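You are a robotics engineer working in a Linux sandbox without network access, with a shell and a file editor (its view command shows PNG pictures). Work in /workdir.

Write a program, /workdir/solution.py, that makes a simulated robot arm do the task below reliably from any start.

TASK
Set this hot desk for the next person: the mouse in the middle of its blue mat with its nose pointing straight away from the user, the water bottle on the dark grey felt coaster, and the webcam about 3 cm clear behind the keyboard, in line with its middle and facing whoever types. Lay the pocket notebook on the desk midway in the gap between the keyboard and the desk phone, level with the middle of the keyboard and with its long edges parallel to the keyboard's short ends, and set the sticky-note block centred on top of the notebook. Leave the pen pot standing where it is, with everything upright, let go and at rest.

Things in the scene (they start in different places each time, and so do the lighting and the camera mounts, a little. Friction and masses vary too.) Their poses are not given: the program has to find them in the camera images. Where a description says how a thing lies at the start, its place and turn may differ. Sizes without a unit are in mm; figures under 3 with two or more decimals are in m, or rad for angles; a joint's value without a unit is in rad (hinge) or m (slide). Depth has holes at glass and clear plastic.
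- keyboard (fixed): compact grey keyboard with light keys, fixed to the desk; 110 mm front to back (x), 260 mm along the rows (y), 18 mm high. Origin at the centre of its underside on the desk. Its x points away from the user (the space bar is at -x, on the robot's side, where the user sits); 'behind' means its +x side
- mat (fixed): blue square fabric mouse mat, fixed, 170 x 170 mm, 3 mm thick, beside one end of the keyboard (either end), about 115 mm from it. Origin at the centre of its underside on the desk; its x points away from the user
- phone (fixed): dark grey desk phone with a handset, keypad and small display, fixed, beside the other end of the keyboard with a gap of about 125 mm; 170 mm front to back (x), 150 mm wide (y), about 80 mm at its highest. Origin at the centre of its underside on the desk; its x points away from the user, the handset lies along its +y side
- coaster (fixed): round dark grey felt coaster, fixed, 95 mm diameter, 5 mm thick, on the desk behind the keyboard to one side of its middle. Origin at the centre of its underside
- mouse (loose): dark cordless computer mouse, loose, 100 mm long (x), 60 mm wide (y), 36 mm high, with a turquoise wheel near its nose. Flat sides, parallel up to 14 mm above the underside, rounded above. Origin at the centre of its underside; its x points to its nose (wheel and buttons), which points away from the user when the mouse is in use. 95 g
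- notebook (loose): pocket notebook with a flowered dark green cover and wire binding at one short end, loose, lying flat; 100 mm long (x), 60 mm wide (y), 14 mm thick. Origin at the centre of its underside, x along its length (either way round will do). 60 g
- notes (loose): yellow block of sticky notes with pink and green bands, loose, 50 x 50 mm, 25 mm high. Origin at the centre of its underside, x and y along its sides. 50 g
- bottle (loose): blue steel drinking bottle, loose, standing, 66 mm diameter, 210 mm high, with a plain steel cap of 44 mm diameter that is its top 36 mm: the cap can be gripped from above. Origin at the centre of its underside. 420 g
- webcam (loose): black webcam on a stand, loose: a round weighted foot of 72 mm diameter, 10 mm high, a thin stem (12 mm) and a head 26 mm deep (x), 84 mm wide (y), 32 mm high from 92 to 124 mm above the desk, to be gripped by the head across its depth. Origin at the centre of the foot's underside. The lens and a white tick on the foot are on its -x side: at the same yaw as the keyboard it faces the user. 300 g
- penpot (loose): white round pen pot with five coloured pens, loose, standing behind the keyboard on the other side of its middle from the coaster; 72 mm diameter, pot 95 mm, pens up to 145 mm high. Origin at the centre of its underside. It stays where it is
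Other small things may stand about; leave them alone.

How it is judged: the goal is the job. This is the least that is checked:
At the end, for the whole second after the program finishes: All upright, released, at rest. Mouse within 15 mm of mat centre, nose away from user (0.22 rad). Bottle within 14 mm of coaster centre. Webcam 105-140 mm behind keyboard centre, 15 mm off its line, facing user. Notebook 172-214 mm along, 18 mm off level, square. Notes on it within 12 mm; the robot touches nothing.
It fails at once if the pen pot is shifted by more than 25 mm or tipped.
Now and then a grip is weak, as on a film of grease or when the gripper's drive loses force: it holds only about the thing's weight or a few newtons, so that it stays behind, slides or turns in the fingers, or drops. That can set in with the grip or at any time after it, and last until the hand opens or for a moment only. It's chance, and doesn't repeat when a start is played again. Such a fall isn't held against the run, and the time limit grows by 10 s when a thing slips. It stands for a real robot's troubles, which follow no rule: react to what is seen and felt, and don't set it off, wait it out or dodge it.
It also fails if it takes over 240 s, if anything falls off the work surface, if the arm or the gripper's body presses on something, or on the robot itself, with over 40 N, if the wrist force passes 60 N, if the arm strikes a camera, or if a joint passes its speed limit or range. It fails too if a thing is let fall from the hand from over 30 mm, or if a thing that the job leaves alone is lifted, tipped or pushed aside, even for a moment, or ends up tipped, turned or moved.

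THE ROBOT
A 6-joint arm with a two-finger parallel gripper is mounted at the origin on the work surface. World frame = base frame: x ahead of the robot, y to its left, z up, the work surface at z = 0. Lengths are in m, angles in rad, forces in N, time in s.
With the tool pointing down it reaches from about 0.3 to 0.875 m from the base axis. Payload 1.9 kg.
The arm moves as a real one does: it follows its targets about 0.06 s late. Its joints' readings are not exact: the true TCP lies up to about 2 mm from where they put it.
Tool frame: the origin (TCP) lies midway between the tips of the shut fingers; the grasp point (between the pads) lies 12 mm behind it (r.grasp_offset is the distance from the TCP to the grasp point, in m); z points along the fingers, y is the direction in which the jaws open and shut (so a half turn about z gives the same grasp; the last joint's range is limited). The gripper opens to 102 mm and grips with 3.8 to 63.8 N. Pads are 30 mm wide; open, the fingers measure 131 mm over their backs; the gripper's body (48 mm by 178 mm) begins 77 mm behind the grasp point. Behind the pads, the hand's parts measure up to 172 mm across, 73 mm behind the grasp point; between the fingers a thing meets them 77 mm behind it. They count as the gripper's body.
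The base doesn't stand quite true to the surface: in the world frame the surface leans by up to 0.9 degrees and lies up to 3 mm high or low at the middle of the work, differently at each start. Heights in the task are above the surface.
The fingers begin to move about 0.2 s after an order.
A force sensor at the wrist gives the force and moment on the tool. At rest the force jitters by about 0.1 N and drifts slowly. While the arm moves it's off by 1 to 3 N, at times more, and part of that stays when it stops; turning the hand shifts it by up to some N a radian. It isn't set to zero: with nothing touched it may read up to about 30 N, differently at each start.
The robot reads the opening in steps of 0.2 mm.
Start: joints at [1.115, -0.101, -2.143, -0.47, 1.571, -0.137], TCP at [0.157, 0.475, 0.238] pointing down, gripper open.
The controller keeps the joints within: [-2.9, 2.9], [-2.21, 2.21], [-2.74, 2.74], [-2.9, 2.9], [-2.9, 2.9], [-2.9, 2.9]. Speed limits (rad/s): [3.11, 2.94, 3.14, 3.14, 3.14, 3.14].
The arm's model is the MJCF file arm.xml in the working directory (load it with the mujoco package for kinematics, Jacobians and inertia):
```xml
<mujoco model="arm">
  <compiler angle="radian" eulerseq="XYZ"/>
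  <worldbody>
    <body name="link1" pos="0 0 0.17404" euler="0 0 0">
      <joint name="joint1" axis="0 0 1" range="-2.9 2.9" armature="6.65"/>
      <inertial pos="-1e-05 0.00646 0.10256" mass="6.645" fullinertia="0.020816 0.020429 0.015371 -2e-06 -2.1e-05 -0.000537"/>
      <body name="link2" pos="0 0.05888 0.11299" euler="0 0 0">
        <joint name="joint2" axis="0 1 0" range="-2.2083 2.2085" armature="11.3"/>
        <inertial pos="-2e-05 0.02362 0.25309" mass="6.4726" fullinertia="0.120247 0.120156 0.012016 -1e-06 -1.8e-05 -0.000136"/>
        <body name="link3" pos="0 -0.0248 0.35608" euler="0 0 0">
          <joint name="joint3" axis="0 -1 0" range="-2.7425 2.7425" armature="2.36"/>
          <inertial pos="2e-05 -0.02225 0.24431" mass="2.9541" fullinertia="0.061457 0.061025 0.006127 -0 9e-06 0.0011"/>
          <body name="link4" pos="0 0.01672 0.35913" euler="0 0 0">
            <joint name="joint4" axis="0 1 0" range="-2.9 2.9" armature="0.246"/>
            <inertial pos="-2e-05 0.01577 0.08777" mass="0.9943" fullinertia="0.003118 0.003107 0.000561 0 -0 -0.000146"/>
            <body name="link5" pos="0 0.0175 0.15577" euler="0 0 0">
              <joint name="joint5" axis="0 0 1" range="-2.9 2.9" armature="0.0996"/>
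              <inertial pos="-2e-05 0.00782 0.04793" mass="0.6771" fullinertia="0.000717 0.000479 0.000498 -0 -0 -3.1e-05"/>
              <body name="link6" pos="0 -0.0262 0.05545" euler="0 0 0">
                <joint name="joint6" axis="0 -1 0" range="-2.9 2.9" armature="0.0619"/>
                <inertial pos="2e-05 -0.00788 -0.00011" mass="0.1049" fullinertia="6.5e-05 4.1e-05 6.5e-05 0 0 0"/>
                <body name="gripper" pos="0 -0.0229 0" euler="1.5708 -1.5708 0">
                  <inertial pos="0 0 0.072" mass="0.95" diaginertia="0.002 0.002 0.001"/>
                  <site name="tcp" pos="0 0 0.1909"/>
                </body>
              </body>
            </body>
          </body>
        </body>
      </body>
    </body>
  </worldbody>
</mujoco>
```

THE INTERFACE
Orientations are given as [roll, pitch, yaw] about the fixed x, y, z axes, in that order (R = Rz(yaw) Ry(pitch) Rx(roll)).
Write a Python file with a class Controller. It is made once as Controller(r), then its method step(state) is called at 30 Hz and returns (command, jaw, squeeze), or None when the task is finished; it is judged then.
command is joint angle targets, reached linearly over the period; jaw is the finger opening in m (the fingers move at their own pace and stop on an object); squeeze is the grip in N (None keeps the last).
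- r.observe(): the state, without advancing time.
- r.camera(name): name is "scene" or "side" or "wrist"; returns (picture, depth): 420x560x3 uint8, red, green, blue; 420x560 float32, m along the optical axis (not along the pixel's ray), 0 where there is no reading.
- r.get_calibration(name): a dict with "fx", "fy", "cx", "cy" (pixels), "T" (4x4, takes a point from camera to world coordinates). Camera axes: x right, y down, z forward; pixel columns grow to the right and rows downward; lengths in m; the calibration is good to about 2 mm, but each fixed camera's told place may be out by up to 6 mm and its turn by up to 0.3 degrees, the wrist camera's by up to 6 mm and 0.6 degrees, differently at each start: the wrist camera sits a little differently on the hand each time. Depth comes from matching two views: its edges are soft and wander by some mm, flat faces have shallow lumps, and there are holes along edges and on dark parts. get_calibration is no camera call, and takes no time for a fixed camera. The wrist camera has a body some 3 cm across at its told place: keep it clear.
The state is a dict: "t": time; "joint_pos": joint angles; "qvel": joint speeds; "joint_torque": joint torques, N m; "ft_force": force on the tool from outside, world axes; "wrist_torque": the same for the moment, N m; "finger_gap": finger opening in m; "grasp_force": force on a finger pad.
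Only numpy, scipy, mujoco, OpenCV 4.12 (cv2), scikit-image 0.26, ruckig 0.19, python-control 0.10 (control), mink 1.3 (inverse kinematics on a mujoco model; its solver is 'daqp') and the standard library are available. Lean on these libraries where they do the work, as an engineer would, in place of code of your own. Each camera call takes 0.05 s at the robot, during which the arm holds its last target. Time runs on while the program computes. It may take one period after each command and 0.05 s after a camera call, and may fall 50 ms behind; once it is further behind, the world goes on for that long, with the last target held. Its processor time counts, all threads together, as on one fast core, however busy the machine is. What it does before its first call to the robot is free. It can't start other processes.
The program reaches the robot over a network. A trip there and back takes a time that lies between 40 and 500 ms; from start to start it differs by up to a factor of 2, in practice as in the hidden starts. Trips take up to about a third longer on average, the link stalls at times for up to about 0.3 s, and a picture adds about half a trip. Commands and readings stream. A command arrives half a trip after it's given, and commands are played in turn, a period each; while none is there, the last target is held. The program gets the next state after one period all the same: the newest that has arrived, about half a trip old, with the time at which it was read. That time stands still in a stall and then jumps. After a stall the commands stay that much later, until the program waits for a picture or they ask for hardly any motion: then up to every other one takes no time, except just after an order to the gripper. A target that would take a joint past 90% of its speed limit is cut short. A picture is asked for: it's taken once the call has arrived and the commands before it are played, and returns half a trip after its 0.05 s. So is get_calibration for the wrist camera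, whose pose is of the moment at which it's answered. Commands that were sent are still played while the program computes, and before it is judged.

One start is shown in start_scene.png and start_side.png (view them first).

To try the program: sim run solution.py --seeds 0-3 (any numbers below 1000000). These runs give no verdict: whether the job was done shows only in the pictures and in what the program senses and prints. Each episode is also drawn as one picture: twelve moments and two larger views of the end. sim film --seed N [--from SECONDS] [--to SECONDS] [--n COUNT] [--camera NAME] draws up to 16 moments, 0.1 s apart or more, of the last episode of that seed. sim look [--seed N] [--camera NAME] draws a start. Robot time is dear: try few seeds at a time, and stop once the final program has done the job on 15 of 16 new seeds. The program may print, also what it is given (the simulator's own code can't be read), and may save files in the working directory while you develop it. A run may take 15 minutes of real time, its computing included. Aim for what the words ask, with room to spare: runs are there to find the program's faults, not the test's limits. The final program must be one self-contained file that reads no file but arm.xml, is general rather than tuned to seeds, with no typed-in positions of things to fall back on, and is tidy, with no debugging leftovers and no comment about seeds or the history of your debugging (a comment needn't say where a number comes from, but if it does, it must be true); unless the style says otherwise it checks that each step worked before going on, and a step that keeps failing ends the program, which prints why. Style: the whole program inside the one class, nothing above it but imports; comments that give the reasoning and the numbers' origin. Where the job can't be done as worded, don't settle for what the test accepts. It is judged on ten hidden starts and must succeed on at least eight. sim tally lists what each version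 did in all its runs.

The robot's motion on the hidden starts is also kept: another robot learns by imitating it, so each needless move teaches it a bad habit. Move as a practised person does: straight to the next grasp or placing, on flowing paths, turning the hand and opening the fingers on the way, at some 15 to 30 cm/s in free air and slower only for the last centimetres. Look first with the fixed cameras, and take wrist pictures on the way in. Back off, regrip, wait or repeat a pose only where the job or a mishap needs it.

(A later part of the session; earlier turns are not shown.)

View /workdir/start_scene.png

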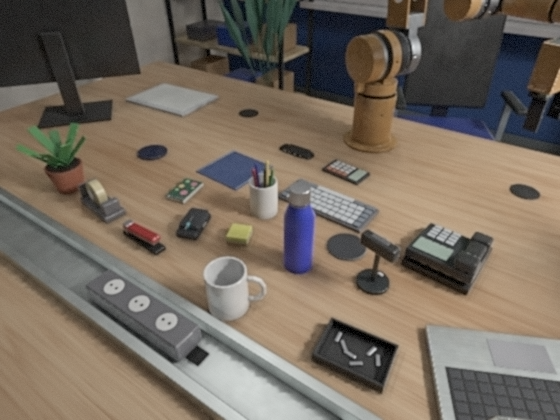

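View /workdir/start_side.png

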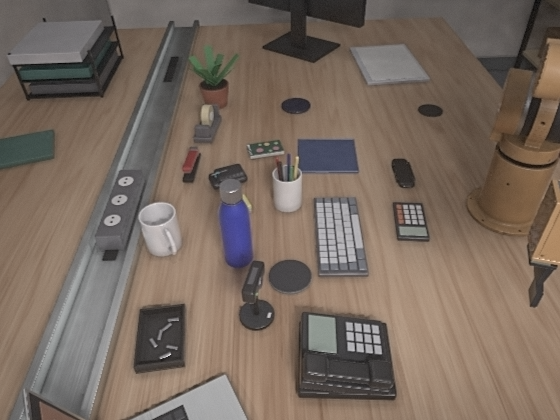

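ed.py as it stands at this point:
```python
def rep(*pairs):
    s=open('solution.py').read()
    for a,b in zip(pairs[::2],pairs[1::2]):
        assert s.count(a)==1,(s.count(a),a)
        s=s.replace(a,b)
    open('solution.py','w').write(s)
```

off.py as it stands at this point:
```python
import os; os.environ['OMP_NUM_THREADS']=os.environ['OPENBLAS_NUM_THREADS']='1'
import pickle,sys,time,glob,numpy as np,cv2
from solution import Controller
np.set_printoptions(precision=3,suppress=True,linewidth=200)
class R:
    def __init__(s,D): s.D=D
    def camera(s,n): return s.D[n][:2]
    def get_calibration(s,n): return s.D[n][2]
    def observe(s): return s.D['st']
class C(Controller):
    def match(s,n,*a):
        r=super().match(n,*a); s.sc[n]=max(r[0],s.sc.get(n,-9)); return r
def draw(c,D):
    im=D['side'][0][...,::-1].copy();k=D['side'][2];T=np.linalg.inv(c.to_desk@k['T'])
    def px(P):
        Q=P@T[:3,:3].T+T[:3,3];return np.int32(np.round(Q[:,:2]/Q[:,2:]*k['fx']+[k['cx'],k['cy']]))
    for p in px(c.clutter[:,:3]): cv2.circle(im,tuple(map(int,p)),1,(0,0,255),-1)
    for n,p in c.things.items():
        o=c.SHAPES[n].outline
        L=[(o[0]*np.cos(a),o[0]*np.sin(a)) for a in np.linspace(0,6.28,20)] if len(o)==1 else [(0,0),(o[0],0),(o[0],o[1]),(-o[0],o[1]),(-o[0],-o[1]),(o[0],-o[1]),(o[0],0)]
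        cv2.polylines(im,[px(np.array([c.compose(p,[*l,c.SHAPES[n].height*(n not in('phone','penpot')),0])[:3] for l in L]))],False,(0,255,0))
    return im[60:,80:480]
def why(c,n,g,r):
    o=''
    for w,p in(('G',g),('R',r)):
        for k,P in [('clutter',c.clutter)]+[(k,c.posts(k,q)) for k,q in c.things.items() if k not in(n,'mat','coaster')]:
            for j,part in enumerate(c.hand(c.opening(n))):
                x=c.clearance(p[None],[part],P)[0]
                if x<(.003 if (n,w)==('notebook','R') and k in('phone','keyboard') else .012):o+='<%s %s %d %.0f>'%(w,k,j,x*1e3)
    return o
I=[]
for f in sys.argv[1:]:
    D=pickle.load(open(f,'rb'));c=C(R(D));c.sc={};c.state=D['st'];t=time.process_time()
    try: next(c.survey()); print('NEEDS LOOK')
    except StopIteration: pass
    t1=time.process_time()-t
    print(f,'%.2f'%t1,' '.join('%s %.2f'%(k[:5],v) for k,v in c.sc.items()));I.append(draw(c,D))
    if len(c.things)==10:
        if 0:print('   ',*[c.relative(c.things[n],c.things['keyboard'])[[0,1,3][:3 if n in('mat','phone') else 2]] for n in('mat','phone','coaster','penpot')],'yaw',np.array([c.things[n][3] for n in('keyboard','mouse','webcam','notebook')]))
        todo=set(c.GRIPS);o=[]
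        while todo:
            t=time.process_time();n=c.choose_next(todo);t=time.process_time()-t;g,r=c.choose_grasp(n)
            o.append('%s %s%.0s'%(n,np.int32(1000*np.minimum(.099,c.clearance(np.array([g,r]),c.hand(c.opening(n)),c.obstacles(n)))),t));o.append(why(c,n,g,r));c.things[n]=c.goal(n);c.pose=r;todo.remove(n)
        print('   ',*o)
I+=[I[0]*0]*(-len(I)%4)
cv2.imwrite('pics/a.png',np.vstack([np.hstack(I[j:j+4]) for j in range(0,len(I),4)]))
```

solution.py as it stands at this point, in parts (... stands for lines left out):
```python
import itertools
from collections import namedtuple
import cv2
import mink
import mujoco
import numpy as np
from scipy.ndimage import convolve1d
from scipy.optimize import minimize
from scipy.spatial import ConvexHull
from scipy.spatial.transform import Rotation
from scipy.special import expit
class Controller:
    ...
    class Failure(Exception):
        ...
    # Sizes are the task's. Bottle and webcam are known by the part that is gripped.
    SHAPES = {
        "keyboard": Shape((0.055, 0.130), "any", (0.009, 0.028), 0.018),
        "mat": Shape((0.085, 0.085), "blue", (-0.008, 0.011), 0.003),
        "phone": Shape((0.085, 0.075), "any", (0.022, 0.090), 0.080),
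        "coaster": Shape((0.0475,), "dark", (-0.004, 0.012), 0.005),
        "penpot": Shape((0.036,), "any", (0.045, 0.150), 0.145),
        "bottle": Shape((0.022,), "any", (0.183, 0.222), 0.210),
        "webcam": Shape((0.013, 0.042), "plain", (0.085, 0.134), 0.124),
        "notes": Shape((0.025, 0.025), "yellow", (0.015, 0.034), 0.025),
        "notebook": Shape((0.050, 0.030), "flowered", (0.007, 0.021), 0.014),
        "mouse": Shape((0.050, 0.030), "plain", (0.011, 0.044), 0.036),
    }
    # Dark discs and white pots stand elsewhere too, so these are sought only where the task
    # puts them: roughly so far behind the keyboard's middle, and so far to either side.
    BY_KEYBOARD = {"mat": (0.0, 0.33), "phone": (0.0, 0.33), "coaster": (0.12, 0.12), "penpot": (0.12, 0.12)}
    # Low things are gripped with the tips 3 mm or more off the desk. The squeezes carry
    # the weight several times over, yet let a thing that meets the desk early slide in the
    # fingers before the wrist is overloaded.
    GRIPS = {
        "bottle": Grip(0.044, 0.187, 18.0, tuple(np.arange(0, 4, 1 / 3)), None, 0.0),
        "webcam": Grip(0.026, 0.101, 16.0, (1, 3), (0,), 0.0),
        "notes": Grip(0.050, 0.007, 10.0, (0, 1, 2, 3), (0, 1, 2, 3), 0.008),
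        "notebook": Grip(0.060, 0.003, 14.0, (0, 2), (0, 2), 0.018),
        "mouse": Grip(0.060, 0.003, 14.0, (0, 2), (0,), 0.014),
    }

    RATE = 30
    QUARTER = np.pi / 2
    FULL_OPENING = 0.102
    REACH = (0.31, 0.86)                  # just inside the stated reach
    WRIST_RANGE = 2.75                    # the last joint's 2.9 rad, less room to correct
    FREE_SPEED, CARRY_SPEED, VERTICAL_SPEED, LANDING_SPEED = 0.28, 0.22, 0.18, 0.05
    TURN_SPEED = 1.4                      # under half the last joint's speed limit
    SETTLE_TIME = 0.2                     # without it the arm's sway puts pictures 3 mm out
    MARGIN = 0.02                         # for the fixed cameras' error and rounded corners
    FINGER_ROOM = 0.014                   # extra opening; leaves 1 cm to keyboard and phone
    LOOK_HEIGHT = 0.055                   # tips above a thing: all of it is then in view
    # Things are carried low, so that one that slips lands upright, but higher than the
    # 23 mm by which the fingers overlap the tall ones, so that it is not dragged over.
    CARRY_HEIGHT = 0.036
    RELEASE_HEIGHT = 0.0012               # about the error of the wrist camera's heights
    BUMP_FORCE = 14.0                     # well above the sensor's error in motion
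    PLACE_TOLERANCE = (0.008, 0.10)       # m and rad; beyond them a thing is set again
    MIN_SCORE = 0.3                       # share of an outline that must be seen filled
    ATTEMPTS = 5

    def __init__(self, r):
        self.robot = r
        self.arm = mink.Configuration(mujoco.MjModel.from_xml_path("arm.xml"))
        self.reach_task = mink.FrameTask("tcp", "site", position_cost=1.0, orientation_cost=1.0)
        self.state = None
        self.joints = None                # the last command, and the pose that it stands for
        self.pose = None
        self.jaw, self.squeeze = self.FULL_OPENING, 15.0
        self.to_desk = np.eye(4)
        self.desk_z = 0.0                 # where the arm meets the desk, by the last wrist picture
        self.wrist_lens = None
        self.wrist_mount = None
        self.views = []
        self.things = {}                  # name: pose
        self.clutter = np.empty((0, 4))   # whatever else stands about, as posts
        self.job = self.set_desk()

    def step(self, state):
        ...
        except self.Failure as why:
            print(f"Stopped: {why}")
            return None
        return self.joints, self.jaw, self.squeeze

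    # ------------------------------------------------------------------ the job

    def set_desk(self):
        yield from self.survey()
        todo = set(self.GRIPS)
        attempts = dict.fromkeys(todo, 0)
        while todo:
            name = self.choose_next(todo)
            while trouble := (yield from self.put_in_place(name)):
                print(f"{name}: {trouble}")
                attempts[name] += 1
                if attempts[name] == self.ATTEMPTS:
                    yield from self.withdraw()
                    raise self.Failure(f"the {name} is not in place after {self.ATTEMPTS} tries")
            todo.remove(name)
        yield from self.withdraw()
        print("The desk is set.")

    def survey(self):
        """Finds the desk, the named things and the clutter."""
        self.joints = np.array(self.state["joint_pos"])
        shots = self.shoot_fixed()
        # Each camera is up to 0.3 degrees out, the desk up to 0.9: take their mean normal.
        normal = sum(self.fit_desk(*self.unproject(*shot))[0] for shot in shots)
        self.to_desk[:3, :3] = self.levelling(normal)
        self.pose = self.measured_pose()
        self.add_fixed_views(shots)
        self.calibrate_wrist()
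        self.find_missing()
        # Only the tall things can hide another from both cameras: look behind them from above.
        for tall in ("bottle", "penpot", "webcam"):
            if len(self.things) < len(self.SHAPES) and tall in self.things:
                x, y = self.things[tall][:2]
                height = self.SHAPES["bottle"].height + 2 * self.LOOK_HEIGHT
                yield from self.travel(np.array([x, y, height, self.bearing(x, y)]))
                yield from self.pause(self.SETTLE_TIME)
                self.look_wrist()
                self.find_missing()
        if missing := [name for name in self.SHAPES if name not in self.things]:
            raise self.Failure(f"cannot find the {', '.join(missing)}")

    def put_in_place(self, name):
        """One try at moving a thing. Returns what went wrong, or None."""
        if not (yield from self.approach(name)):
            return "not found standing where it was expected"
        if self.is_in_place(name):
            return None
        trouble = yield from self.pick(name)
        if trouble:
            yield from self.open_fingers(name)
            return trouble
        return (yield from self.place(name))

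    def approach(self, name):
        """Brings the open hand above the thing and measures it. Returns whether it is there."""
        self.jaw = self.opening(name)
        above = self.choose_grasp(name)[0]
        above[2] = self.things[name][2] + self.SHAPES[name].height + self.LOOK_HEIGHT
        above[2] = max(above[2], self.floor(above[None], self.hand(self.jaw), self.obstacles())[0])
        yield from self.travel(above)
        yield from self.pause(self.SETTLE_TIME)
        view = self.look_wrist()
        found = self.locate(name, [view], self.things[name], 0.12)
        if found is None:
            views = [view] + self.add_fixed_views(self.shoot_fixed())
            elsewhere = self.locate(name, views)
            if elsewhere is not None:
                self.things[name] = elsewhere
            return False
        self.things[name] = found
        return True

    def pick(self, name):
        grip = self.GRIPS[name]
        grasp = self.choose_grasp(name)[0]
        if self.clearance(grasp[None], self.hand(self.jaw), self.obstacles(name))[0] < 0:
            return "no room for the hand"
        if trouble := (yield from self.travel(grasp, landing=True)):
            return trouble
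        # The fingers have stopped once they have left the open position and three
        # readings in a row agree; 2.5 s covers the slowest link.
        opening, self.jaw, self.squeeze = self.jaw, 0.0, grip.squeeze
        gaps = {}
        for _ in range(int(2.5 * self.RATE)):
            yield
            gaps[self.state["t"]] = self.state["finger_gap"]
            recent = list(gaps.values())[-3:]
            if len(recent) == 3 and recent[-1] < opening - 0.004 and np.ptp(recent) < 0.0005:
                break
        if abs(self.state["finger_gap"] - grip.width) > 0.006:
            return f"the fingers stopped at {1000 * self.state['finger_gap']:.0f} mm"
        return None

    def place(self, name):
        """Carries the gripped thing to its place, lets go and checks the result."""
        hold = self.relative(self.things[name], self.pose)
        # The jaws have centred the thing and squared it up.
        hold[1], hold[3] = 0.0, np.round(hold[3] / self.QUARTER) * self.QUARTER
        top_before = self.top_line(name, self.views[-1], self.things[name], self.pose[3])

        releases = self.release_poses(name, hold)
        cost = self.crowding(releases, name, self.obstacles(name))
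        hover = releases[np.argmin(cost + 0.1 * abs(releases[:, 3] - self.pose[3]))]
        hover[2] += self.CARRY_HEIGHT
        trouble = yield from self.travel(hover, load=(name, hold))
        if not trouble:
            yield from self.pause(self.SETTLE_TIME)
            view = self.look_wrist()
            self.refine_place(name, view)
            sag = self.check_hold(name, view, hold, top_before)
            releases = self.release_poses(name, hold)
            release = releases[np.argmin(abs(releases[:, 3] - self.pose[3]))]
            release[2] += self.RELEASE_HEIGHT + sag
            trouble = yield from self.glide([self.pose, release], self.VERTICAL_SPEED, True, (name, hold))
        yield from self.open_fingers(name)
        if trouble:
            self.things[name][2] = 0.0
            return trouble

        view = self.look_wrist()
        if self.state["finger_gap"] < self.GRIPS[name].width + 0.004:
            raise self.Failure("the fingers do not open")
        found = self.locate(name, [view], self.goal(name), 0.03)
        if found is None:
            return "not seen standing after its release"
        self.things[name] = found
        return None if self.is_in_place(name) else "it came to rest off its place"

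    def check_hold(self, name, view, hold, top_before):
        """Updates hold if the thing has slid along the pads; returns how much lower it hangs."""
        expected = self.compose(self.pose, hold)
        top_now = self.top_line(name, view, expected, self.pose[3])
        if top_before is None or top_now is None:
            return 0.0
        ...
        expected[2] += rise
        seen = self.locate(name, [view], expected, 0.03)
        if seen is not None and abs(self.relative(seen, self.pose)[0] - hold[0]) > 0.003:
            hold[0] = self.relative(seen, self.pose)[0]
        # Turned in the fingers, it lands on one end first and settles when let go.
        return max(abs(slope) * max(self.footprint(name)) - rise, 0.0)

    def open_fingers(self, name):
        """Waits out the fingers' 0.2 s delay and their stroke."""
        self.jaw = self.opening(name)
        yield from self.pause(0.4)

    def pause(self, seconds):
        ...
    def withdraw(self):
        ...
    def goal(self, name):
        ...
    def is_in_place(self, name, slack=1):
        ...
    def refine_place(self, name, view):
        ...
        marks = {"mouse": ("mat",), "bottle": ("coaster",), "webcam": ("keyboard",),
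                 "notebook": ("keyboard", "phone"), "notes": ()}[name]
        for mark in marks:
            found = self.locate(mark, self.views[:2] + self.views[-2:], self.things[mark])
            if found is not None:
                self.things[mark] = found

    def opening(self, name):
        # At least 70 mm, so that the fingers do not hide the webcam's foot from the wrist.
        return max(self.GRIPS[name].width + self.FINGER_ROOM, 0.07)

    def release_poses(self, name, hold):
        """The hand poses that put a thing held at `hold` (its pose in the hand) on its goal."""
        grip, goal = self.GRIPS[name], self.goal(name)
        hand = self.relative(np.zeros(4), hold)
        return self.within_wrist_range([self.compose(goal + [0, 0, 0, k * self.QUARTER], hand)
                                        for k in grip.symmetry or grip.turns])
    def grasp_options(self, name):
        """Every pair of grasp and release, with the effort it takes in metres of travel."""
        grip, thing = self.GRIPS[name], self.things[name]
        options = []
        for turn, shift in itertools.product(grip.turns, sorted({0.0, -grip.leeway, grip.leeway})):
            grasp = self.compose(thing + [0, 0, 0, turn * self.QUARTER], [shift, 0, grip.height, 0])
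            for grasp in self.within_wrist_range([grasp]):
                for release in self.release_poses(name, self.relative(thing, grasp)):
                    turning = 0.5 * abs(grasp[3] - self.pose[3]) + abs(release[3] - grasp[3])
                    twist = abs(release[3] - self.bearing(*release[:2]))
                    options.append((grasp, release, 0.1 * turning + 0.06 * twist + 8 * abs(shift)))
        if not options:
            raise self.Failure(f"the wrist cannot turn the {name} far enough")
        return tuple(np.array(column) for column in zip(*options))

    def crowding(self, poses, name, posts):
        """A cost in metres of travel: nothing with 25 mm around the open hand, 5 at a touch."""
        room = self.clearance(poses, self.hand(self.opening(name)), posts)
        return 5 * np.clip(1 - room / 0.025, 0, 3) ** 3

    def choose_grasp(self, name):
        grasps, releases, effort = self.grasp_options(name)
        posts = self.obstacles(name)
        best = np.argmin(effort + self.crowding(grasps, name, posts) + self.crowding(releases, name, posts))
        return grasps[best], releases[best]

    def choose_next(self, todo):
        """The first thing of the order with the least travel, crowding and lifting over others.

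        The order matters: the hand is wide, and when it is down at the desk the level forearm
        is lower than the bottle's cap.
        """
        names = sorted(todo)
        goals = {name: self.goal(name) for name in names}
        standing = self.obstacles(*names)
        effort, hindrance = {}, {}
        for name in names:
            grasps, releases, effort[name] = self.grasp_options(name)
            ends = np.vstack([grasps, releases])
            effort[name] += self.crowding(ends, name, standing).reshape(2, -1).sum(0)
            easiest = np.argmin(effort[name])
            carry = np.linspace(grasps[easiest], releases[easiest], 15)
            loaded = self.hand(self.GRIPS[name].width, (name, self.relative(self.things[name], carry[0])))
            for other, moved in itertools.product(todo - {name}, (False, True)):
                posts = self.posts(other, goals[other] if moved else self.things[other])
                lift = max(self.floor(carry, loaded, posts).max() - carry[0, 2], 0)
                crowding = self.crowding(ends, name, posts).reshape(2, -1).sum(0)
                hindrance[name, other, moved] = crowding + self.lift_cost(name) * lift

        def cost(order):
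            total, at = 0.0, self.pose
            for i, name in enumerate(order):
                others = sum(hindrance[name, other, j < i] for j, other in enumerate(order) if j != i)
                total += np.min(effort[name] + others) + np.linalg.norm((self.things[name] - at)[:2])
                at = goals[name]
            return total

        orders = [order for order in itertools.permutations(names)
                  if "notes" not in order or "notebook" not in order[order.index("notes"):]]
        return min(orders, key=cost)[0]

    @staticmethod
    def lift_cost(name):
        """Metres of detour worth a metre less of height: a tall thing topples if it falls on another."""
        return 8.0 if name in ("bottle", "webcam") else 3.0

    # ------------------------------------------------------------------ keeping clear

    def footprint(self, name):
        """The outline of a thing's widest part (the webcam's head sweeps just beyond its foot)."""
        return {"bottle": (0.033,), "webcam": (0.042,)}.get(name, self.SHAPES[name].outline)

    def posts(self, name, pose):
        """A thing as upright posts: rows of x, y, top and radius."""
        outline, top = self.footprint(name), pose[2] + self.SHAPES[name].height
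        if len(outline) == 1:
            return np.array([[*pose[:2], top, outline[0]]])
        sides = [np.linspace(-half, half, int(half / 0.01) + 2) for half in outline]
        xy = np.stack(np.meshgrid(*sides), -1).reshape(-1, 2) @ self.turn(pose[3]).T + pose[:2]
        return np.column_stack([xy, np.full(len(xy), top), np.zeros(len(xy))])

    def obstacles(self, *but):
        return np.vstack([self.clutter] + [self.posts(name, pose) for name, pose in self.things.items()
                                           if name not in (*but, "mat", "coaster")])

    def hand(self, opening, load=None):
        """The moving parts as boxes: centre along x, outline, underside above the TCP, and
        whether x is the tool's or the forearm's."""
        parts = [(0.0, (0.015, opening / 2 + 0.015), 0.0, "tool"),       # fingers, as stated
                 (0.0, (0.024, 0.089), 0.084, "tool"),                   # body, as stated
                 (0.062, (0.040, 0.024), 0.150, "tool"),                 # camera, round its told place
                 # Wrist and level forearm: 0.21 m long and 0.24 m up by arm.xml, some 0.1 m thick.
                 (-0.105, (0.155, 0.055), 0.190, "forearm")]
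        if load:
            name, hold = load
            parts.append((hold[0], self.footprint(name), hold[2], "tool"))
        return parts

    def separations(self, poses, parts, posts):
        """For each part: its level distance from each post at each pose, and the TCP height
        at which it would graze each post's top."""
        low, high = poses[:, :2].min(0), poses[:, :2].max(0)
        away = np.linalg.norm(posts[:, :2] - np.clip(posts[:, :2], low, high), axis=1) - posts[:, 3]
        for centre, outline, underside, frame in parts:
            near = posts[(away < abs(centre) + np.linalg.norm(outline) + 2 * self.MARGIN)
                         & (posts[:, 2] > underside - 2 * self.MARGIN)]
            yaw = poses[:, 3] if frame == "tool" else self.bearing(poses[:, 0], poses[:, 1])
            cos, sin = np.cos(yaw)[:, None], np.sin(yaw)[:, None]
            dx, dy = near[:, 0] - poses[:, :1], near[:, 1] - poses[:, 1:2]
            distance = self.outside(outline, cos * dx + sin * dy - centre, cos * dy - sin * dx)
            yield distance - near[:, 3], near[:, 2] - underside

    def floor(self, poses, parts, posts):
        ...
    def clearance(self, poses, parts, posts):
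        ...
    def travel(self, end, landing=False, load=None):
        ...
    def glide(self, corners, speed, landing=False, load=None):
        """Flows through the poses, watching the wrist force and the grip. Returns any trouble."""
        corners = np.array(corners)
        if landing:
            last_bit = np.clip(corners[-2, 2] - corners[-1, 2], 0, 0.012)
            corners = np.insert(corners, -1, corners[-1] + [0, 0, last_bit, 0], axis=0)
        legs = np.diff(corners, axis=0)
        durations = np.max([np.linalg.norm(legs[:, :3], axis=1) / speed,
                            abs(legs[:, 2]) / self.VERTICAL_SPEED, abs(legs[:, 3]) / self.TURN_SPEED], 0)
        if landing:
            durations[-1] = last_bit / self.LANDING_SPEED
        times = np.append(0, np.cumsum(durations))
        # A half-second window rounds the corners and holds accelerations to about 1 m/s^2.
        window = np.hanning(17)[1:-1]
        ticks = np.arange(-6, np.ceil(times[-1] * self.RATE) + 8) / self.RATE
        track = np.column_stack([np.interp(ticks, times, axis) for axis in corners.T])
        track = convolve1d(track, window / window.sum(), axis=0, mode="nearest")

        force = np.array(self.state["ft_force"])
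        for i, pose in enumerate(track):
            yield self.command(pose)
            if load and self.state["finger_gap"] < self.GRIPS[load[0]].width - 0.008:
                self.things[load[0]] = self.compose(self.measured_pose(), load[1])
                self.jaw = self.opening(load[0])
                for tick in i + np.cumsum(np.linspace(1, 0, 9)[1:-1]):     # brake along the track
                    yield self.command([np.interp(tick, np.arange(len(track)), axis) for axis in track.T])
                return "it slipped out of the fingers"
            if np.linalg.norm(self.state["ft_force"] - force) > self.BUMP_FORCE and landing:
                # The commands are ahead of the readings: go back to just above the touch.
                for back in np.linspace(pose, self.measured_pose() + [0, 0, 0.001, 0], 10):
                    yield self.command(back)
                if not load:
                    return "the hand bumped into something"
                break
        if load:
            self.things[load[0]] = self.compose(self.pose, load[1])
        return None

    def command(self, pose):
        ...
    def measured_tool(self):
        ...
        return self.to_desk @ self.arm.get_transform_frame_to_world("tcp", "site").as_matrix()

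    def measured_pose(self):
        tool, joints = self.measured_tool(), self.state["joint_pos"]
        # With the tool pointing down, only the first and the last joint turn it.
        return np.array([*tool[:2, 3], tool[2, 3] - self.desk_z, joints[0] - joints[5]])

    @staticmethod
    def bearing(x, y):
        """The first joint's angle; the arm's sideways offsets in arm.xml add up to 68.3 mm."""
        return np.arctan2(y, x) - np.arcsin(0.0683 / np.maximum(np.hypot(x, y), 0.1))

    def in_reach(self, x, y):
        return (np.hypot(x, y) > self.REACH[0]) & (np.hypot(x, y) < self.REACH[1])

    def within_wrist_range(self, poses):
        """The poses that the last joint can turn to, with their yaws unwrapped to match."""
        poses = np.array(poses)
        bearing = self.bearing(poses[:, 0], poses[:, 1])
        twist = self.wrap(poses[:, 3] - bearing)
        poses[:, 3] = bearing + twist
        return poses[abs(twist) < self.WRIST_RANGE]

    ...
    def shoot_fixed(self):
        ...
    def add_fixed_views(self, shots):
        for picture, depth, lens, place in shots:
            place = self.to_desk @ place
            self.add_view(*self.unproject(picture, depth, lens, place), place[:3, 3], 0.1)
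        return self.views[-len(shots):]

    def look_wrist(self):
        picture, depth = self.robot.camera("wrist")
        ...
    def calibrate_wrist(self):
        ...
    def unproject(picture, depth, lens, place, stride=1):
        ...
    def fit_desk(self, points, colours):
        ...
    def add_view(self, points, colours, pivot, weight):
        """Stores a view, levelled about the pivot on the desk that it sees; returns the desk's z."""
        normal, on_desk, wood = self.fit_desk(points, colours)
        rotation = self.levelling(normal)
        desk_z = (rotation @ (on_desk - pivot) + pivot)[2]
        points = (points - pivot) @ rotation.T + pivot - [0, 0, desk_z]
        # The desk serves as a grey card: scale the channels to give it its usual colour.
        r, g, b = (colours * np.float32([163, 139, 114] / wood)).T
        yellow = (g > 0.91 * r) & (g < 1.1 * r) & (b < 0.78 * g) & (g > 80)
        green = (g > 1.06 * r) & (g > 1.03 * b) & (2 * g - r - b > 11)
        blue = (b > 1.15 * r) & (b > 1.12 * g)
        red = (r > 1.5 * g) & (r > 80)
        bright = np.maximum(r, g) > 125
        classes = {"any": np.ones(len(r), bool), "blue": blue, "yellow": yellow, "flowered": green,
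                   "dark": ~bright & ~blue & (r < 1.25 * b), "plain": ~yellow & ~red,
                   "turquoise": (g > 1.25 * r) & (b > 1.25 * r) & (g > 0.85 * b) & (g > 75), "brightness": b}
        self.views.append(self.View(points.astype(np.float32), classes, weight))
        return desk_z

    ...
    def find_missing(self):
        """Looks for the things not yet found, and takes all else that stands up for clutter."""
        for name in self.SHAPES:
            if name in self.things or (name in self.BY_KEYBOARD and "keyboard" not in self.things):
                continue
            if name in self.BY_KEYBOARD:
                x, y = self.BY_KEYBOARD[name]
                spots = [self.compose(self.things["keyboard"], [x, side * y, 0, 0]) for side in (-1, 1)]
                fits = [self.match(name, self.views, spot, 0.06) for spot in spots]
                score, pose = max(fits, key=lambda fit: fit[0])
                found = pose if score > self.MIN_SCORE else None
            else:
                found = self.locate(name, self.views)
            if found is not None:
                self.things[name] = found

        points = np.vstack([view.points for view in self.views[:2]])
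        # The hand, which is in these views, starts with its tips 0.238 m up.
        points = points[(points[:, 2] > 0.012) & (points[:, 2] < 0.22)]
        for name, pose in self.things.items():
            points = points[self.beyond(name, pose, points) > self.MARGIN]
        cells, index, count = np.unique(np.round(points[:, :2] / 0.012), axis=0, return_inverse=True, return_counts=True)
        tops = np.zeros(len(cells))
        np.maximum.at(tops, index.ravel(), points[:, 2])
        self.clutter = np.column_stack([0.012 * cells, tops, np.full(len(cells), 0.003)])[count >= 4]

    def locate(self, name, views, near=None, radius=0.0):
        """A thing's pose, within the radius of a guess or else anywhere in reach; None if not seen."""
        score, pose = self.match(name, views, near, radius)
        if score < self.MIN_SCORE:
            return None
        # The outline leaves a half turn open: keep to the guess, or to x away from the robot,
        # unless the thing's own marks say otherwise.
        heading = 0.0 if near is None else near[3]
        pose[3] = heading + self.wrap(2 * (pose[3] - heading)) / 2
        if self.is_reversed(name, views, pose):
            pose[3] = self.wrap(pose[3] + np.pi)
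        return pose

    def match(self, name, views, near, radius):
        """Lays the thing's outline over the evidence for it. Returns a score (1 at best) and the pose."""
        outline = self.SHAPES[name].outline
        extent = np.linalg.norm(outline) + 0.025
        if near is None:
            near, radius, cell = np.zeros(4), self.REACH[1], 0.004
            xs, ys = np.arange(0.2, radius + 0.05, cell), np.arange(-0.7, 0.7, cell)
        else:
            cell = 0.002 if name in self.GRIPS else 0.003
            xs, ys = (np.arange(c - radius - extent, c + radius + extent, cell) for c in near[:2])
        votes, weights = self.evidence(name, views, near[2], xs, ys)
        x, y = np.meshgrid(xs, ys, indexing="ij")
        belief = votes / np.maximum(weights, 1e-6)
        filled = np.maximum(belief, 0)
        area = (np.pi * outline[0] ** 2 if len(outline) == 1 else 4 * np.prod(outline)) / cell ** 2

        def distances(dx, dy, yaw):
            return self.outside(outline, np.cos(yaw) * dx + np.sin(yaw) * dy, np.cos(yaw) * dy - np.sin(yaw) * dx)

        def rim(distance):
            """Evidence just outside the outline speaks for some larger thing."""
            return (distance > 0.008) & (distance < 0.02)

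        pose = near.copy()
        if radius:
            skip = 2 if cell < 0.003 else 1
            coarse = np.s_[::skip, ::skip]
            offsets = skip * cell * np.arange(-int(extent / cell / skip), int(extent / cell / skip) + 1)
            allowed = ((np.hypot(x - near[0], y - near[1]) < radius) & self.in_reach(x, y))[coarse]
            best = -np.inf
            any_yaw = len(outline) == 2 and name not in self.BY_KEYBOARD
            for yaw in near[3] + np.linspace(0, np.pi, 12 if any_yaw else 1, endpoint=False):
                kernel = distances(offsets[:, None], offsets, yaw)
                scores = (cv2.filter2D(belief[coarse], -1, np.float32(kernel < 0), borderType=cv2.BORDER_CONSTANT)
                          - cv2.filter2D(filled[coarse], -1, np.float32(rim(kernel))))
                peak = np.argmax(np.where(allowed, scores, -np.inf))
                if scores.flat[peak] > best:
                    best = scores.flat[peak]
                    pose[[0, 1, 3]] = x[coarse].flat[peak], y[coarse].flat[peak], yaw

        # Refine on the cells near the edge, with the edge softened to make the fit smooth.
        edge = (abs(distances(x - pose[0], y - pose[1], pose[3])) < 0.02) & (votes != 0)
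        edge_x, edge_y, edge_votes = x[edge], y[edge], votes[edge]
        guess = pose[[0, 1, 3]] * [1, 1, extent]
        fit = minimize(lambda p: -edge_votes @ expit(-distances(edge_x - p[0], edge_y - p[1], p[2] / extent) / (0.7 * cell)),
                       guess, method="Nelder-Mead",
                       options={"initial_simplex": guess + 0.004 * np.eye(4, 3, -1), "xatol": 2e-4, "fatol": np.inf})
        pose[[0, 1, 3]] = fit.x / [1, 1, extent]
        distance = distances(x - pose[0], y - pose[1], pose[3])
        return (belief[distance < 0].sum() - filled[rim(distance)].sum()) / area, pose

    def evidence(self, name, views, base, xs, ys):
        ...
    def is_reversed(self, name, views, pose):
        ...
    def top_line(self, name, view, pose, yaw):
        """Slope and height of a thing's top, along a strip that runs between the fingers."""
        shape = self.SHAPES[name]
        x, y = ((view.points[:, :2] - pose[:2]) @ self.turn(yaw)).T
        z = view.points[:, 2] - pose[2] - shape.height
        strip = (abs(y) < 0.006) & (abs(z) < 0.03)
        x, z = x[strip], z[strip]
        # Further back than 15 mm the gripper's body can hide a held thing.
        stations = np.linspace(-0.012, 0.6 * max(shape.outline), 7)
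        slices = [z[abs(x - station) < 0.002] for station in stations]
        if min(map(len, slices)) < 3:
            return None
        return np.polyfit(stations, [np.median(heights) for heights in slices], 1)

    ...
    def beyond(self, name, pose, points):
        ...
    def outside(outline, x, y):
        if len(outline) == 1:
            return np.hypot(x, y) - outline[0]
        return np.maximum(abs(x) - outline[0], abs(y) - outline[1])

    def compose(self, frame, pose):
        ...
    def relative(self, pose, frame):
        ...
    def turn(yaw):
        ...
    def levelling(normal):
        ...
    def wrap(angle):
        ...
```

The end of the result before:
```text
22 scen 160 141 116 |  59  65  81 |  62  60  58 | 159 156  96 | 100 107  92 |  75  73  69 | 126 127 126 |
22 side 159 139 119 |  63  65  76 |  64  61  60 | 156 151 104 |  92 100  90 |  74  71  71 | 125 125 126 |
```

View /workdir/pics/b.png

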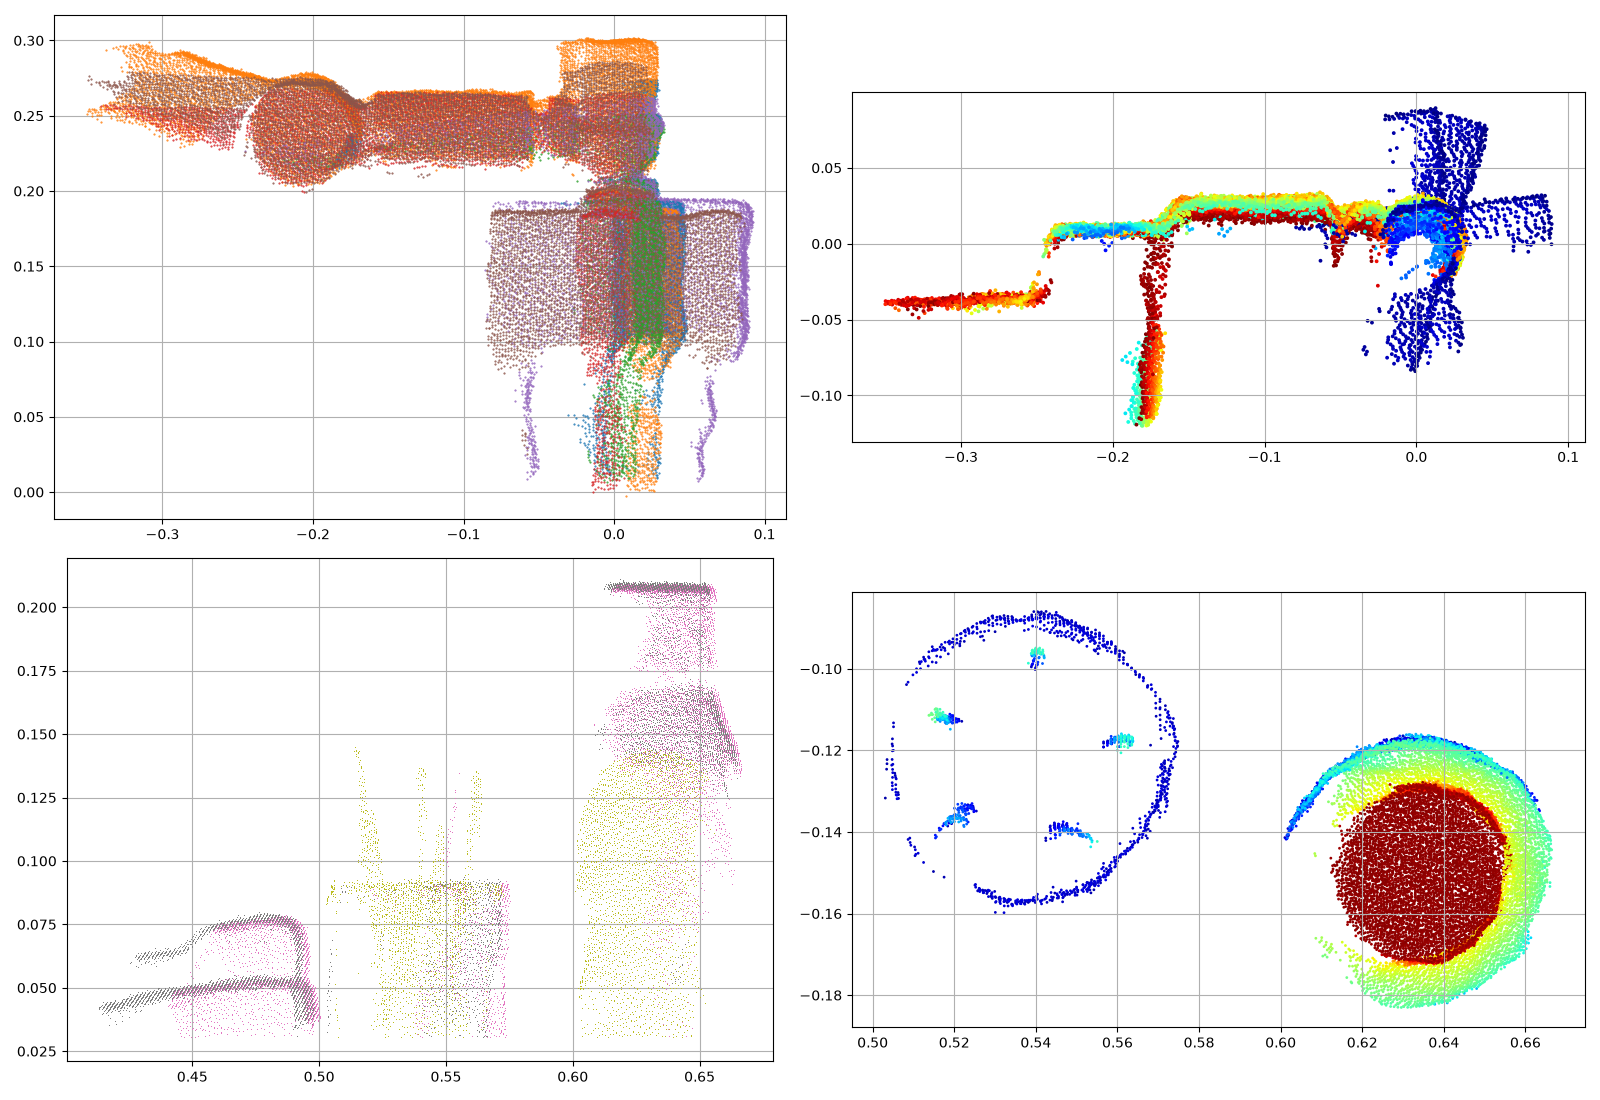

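```bash
cd /workdir; cat >> ed.py <<'E'
def meth(name,new):
    import re
    s=open('solution.py').read()
    m=re.search(r'    def %s\(.*?\n(?=\n    (def|@|# --)|\Z)'%name,s,re.S)
    open('solution.py','w').write(s[:m.start()]+new.strip('\n')+'\n'+s[m.end():])
E
python - <<'E'
from ed import rep,meth
meth('set_desk','''
    def set_desk(self):
        yield from self.survey()
        todo = set(self.GRIPS)
        while todo:
            name = self.choose_next(todo)
            yield from self.move_thing(name, todo)
            todo.remove(name)
            if not todo:
                yield from self.withdraw()
                todo = self.disturbed_things()
        print("The desk is set.")

    def move_thing(self, name, todo):
        """Tries until the thing is at its goal, first setting aside a neighbour that hems it in."""
        while self.attempts[name] < self.ATTEMPTS:
            self.attempts[name] += 1
            if neighbour := self.blocker(name):
                self.aside[neighbour] = self.spot_aside(neighbour, name)
                yield from self.move_thing(neighbour, todo)
                del self.aside[neighbour]
                todo.add(neighbour)
            trouble = yield from self.put_in_place(name)
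            if not trouble:
                return
            print(f"{name}: {trouble}")
        yield from self.withdraw()
        raise self.Failure(f"the {name} is not in place after {self.ATTEMPTS} tries")

    def disturbed_things(self):
        """A last look with the fixed cameras: the things that are now plainly somewhere else."""
        views = self.add_fixed_views(self.shoot_fixed())
        disturbed = set()
        for name in self.GRIPS:
            # A score below zero means that something else is seen there, not that it is hidden.
            score, pose = self.match(name, views, self.things[name], 0.0)
            moved = np.linalg.norm((pose - self.things[name])[:2]) > self.MARGIN
            if score < -0.1 or (score > self.MIN_SCORE and moved):
                disturbed.add(name)
        return disturbed
''')
rep('''                x, y = self.things[tall][:2]
                height = self.SHAPES["bottle"].height + 2 * self.LOOK_HEIGHT
                yield from self.travel(np.array([x, y, height, self.bearing(x, y)]))
                yield from self.pause(self.SETTLE_TIME)
                self.look_wrist()
''','''                x, y = self.things[tall][:2]
                yield from self.look_from(np.array([x, y, self.SEARCH_HEIGHT, self.bearing(x, y)]))
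''',
'''        if not (yield from self.approach(name)):
            return "not found standing where it was expected"
''','''        if not (yield from self.approach(name)):
            yield from self.search(name)
            return "it was not where it was expected"
''',
'''    # Things are carried low''','''    SEARCH_HEIGHT = 0.31                  # the wrist camera then sees 0.7 m by 0.5 m of desk
    # Things are carried low''',
'''        self.job =''','''        self.nearby = np.empty((0, 4))    # what the wrist sees round the thing being picked, as posts
        self.aside = {}                   # name: the passing goal of a thing that is in the way
        self.attempts = dict.fromkeys(self.GRIPS, 0)
        self.job =''',
'ATTEMPTS = 5','ATTEMPTS = 6','MIN_SCORE = 0.3 ','MIN_SCORE = 0.25',
'(0.183, 0.222)','(0.173, 0.222)',
'(0, 2), (0, 2), 0.018)','(0, 2), (0, 2), 0.036)','(0, 2), (0,), 0.014)','(0, 2), (0,), 0.030)','(0, 1, 2, 3), 0.008)','(0, 1, 2, 3), 0.015)',
'sorted({0.0, -grip.leeway, grip.leeway})','np.unique(grip.leeway * np.linspace(-1, 1, 9))',
'(b > 1.15 * r) & (b > 1.12 * g)','(b > 1.09 * r) & (b > 1.07 * g)',
'~bright & ~blue & (r < 1.25 * b)','~bright & (b < 1.2 * r) & (r < 1.25 * b)',
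'''        top_before = self.top_line(name, self.views[-1], self.things[name], self.pose[3])

''','',
'check_hold(name, view, hold, top_before)','check_hold(name, view, hold)',
'''load=(name, hold))
''','''load=(name, hold))
        self.nearby = self.nearby[:0]
''',
'[self.clutter] + [self.posts(name, pose) for name, pose in self.things.items()\n                                           if name not in (*but, "mat", "coaster")])',
'[self.clutter, self.nearby, *named])',
'''    def obstacles(self, *but):
''','''    def obstacles(self, *but):
        named = [self.posts(name, pose) for name, pose in self.things.items()
                 if name not in (*but, "mat", "coaster")]
''',
'''            points = points[self.beyond(name, pose, points) > self.MARGIN]
        cells, index, count = np.unique(np.round(points[:, :2] / 0.012), axis=0, return_inverse=True, return_counts=True)
        tops = np.zeros(len(cells))
        np.maximum.at(tops, index.ravel(), points[:, 2])
        self.clutter = np.column_stack([0.012 * cells, tops, np.full(len(cells), 0.003)])[count >= 4]
''','''            points = points[self.beyond(name, pose, points) > 1.5 * self.MARGIN]
        self.clutter = self.gather_posts(points, 0.012)
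''',
'''    def obstacles(self''','''    @staticmethod
    def gather_posts(points, cell):
        """One post for each grid cell that holds more than stray points."""
        keys = np.rint(points[:, :2] / cell).astype(int) @ [10000, 1]
        _, index, count = np.unique(keys, return_inverse=True, return_counts=True)
        x, y = (np.bincount(index, axis) / count for axis in points[:, :2].T)
        tops = np.zeros(len(count))
        np.maximum.at(tops, index, points[:, 2])
        return np.column_stack([x, y, tops, np.full(len(count), cell / 4)])[count >= 4]

    def obstacles(self''',
'''(away < abs(centre) + np''','''(away < np.hypot(*centre) + np''',
'''cos * dx + sin * dy - centre, cos * dy - sin * dx)''','''cos * dx + sin * dy - centre[0], cos * dy - sin * dx - centre[1])''',
'''        return np.maximum(abs(x) - outline[0], abs(y) - outline[1])''',
'''        dx, dy = abs(x) - outline[0], abs(y) - outline[1]
        return np.where((dx > 0) & (dy > 0), np.sqrt(dx * dx + dy * dy), np.maximum(dx, dy))''',
'''hindrance[name, other, moved] = crowding + self''','''# Crowding by a placed thing weighs more: it might have to be moved again.
                hindrance[name, other, moved] = (1 + moved) * crowding + self''',
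'''    def choose_next(self''','''    def room(self, name, posts):
        """The clearance that the roomiest way of gripping and releasing a thing leaves."""
        ends = np.vstack(self.grasp_options(name)[:2])
        return self.clearance(ends, self.hand(self.opening(name)), posts).reshape(2, -1).min(0).max()

    def blocker(self, name):
        """The loose thing, if any, that has to make way before this one can be moved."""
        self.nearby = self.nearby[:0]
        room = self.room(name, self.obstacles(name))
        if room > self.LEAST_ROOM:
            return None
        gains = {other: self.room(name, self.obstacles(name, other)) - room
                 for other in self.GRIPS if other != name and other not in self.aside}
        return max((other for other in gains if gains[other] > self.LEAST_ROOM), key=gains.get, default=None)

    def spot_aside(self, name, hemmed_in):
        """The nearest bare spot of desk where a thing leaves the other one room."""
        others = np.vstack([self.obstacles(name)] + [self.posts(flat, self.things[flat])
                                                     for flat in ("mat", "coaster")])
        size = np.linalg.norm(self.footprint(name))
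        for distance, angle in itertools.product(np.arange(0.04, 0.3, 0.03), np.arange(0, 2 * np.pi, 0.4)):
            spot = self.things[name] * [1, 1, 0, 1] + distance * np.array([np.cos(angle), np.sin(angle), 0, 0])
            free = (np.linalg.norm(others[:, :2] - spot[:2], axis=1) - others[:, 3]).min() - size
            if self.in_reach(*spot[:2]) and free > 1.5 * self.MARGIN:
                crowd = self.obstacles(name, hemmed_in)
                wanted = min(self.room(hemmed_in, crowd), self.MARGIN)
                if self.room(hemmed_in, np.vstack([crowd, self.posts(name, spot) + [0, 0, 0, 0.01]])) >= wanted:
                    return spot
        raise self.Failure(f"the {name} hems in the {hemmed_in}, and there is nowhere to put it")

    def choose_next(self''',
'''        if self.clearance(grasp[None], self.hand(self.jaw), self.obstacles(name))[0] < 0:''',
'''        if self.clearance(grasp[None], self.hand(self.jaw), self.obstacles(name))[0] < 0:''',
'''            place = self.to_desk @ place
            self.add_view(*self.unproject(picture, depth, lens, place), place[:3, 3], 0.1)
''','''            place = self.to_desk @ place
            points, colours = self.unproject(picture, depth, lens, place)
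            x, y, z = (points - self.pose[:3]).T
            own = (z > self.desk_z - 0.015) & (np.hypot(x, y) < 0.11)
            self.add_view(points[~own], colours[~own], place[:3, 3], 0.1)
''',
'''        # The hand, which is in these views, starts with its tips 0.238 m up.
        points = points[(points[:, 2] > 0.012) & (points[:, 2] < 0.22)]
''','''        points = points[points[:, 2] > 0.012]        # five times the fixed cameras' scatter
''')
meth('approach','''
    def approach(self, name):
        """Brings the open hand above the thing and measures it. Returns whether it is there."""
        # Never narrower than now: the fingers may still be astride the last thing.
        self.jaw = max(self.jaw, self.opening(name)) if self.jaw < self.FULL_OPENING else self.opening(name)
        for _ in range(2):
            expected = self.things[name]
            above = self.choose_grasp(name)[0]
            above[2] = max(expected[2] + self.SHAPES[name].height + self.LOOK_HEIGHT,
                           self.floor(above[None], self.hand(self.jaw), self.obstacles())[0])
            view = yield from self.look_from(above)
            found = self.locate_on_anything(name, [view], expected, 0.12)
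            if found is None:
                return False
            rise = self.top_line(name, view, found, above[3])[1]
            if abs(rise) > 0.002:                    # more than the picture's own error
                found[2] = max(found[2] + rise, 0.0)
            self.things[name] = found
            # Further off than this it may have been partly out of the picture: look again.
            if np.linalg.norm((found - expected)[:2]) < 0.04:
                break
        distance = self.beyond(name, found, view.points)
        around = (distance > 0.012) & (distance < 0.12) & (view.points[:, 2] > 0.008)
        self.nearby = self.gather_posts(view.points[around], 0.006)
        return True

    def search(self, name):
        """Looks for a lost thing with all three cameras."""
        view = yield from self.look_from(np.array([*self.pose[:2], self.SEARCH_HEIGHT, self.pose[3]]))
        found = self.locate_on_anything(name, [view] + self.add_fixed_views(self.shoot_fixed()),
                                        self.things[name], 0.3)
        if found is None:
            raise self.Failure(f"the {name} is nowhere to be seen upright")
        self.things[name] = found

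    def look_from(self, pose):
        yield from self.travel(pose)
        yield from self.pause(self.SETTLE_TIME)
        return self.look_wrist()
''')
meth('check_hold','''
    def check_hold(self, name, view, hold):
        """Updates hold if the thing has slid along the pads; returns how much lower it hangs."""
        expected = self.compose(self.pose, hold)
        slope, rise = self.top_line(name, view, expected, self.pose[3])
        expected[2] += rise
        seen = self.locate(name, [view], expected, 0.03)
        if seen is not None and abs(self.relative(seen, self.pose)[0] - hold[0]) > 0.003:
            hold[0] = self.relative(seen, self.pose)[0]
        # Turned in the fingers, it lands on one end first and settles when let go.
        return max(abs(slope) * max(self.footprint(name)) - rise, 0.0)
''')
meth('posts','''
    def posts(self, name, pose):
        """A thing as upright posts: rows of x, y, top and radius."""
        shape = self.SHAPES[name]
        if name in self.ROUND_BODIES:
            posts = np.array(self.ROUND_BODIES[name], float)
        else:
            sides = [np.linspace(-half, half, int(half / 0.01) + 2) for half in shape.outline]
            posts = np.array([(x, y, shape.height, 0) for x, y in itertools.product(*sides)])
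        posts[:, :2] = posts[:, :2] @ self.turn(pose[3]).T
        return posts + [*pose[:3], 0]
''')
meth('hand','''
    def hand(self, opening, load=None):
        """The moving parts as boxes: centre, outline, underside above the TCP, and whether they
        turn with the tool or with the forearm."""
        parts = [((0, 0), (0.015, opening / 2 + 0.015), 0.0, "tool"),        # fingers, as stated
                 ((0, 0), (0.024, 0.089), 0.084, "tool"),                    # body, as stated
                 ((0.062, 0), (0.040, 0.024), 0.150, "tool"),                # camera, round its told place
                 # The level forearm and the fourth joint's housing, as the side camera measured them.
                 ((-0.09, 0), (0.125, 0.035), 0.205, "forearm"),
                 ((-0.21, -0.07), (0.045, 0.085), 0.196, "forearm")]
        if load:
            name, hold = load
            parts.append(((hold[0], 0), self.footprint(name), hold[2], "tool"))
        return parts
''')
rep('''    # Dark discs and white''','''    # The round things as upright posts (x, y, top, radius): the pot and its pens, the bottle's
    # body and cap, the webcam's foot and head.
    ROUND_BODIES = {
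        "coaster": [(0, 0, 0.005, 0.0475)],
        "penpot": [(0, 0, 0.095, 0.036), (0, 0, 0.145, 0.032)],
        "bottle": [(0, 0, 0.174, 0.033), (0, 0, 0.210, 0.022)],
        "webcam": [(0, 0, 0.010, 0.036)] + [(0, y, 0.124, 0.017) for y in np.linspace(-0.03, 0.03, 5)],
    }
    # Dark discs and white''',
'''        if min(map(len, slices)) < 3:
            return None''','''        if min(map(len, slices)) < 3:
            return 0.0, 0.0''',
'''"""Slope and height of a thing's top, along a strip that runs between the fingers."""''',
'''"""The slope of a thing's top along a strip between the fingers, and how much higher it is
        than the pose says."""''',
'''    def match(self''','''    def locate_on_anything(self, name, views, near, radius):
        """Like locate, but a low thing that has slipped may have landed on top of another."""
        raised = () if name in ("bottle", "webcam") else (0.009, 0.018, 0.03, 0.045, 0.06)
        best_score, best = -np.inf, None
        for base in dict.fromkeys((near[2], 0.0, *raised)):
            score, pose = self.match(name, views, np.array([*near[:2], base, near[3]]), radius)
            if score > best_score:
                best_score, best = score, pose
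            if score > 0.65:                         # what a thing in full view scores at least
                break
        return self.oriented(name, views, best, near[3]) if best_score > 1.5 * self.MIN_SCORE else None

    def oriented(self, name, views, pose, heading):
        """An outline leaves a half turn open: keep to the heading unless the thing's marks say otherwise."""
        pose[3] = heading + self.wrap(2 * (pose[3] - heading)) / 2
        if self.is_reversed(name, views, pose):
            pose[3] = self.wrap(pose[3] + np.pi)
        return pose

    def match(self''')
meth('locate','''
    def locate(self, name, views, near=None, radius=0.0):
        """A thing's pose, within the radius of a guess or else anywhere in reach; None if not seen."""
        score, pose = self.match(name, views, near, radius)
        heading = 0.0 if near is None else near[3]   # the user sits on the robot's side
        return self.oriented(name, views, pose, heading) if score > self.MIN_SCORE else None
''')
# one opening for everything
s=open('solution.py').read()
s=s.replace('''        # Never narrower than now: the fingers may still be astride the last thing.
        self.jaw = max(self.jaw, self.opening(name)) if self.jaw < self.FULL_OPENING else self.opening(name)
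''','''        self.jaw = self.OPENING
''')
s=s.replace('''    def opening(self, name):
        # At least 70 mm, so that the fingers do not hide the webcam's foot from the wrist.
        return max(self.GRIPS[name].width + self.FINGER_ROOM, 0.07)

''','').replace('self.opening(name)','self.OPENING').replace('self.opening(load[0])','self.OPENING')
s=s.replace('FINGER_ROOM = 0.014                   # extra opening; leaves 1 cm to keyboard and phone','OPENING = 0.074                       # 7 mm each side of the notebook, 1 cm to keyboard and phone')
s=s.replace('    FULL_OPENING = 0.102\n','').replace('self.FULL_OPENING','self.OPENING').replace('''it is there."""
        self.jaw = self.OPENING
''','''it is there."""
''')
s=s.replace('open_fingers(name)','open_fingers()').replace('open_fingers(self, name)','open_fingers(self)').replace('crowding(self, poses, name,','crowding(self, poses,')
import re
s=re.sub(r'crowding\((\w+), name, ',r'crowding(\1, ',s)
open('solution.py','w').write(s)
s=open('off.py').read().replace('c.opening(n)','c.OPENING').replace("t=time.process_time()-t;g,r","t=time.process_time()-t;b=c.blocker(n)\n            if b: sp=c.spot_aside(b,n);o.append('PARK %s %s'%(b,sp-c.things[b]));c.things[b]=sp;todo.add(b)\n            g,r")
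open('off.py','w').write(s)
E
python off.py data/s{0..47}.pkl > out.txt; grep -B1 -E "<|PARK" out.txt | grep -v '^--' | sed 's/ keybo.*//'; grep -c NEEDS out.txt; grep pkl out.txt | awk '{for(i=4;i<=NF;i+=2)if(!(i in m)||$i<m[i])m[i]=$i}END{for(i=4;i<=22;i+=2)printf "%s %s ",$(i-1),m[i]}'
```

```text
0
keybo 0.89 mat 0.86 phone 0.62 coast 0.76 penpo 0.62 bottl 0.80 webca 0.38 notes 0.96 noteb 0.92 mouse 0.84 
Traceback (most recent call last):
  File "/workdir/off.py", line 42, in <module>
    t=time.process_time();n=c.choose_next(todo);t=time.process_time()-t;b=c.blocker(n)
                                                                          ~~~~~~~~~^^^
  File "/workdir/solution.py", line 399, in blocker
    if room > self.LEAST_ROOM:
              ^^^^^^^^^^^^^^^
AttributeError: 'C' object has no attribute 'LEAST_ROOM'
```

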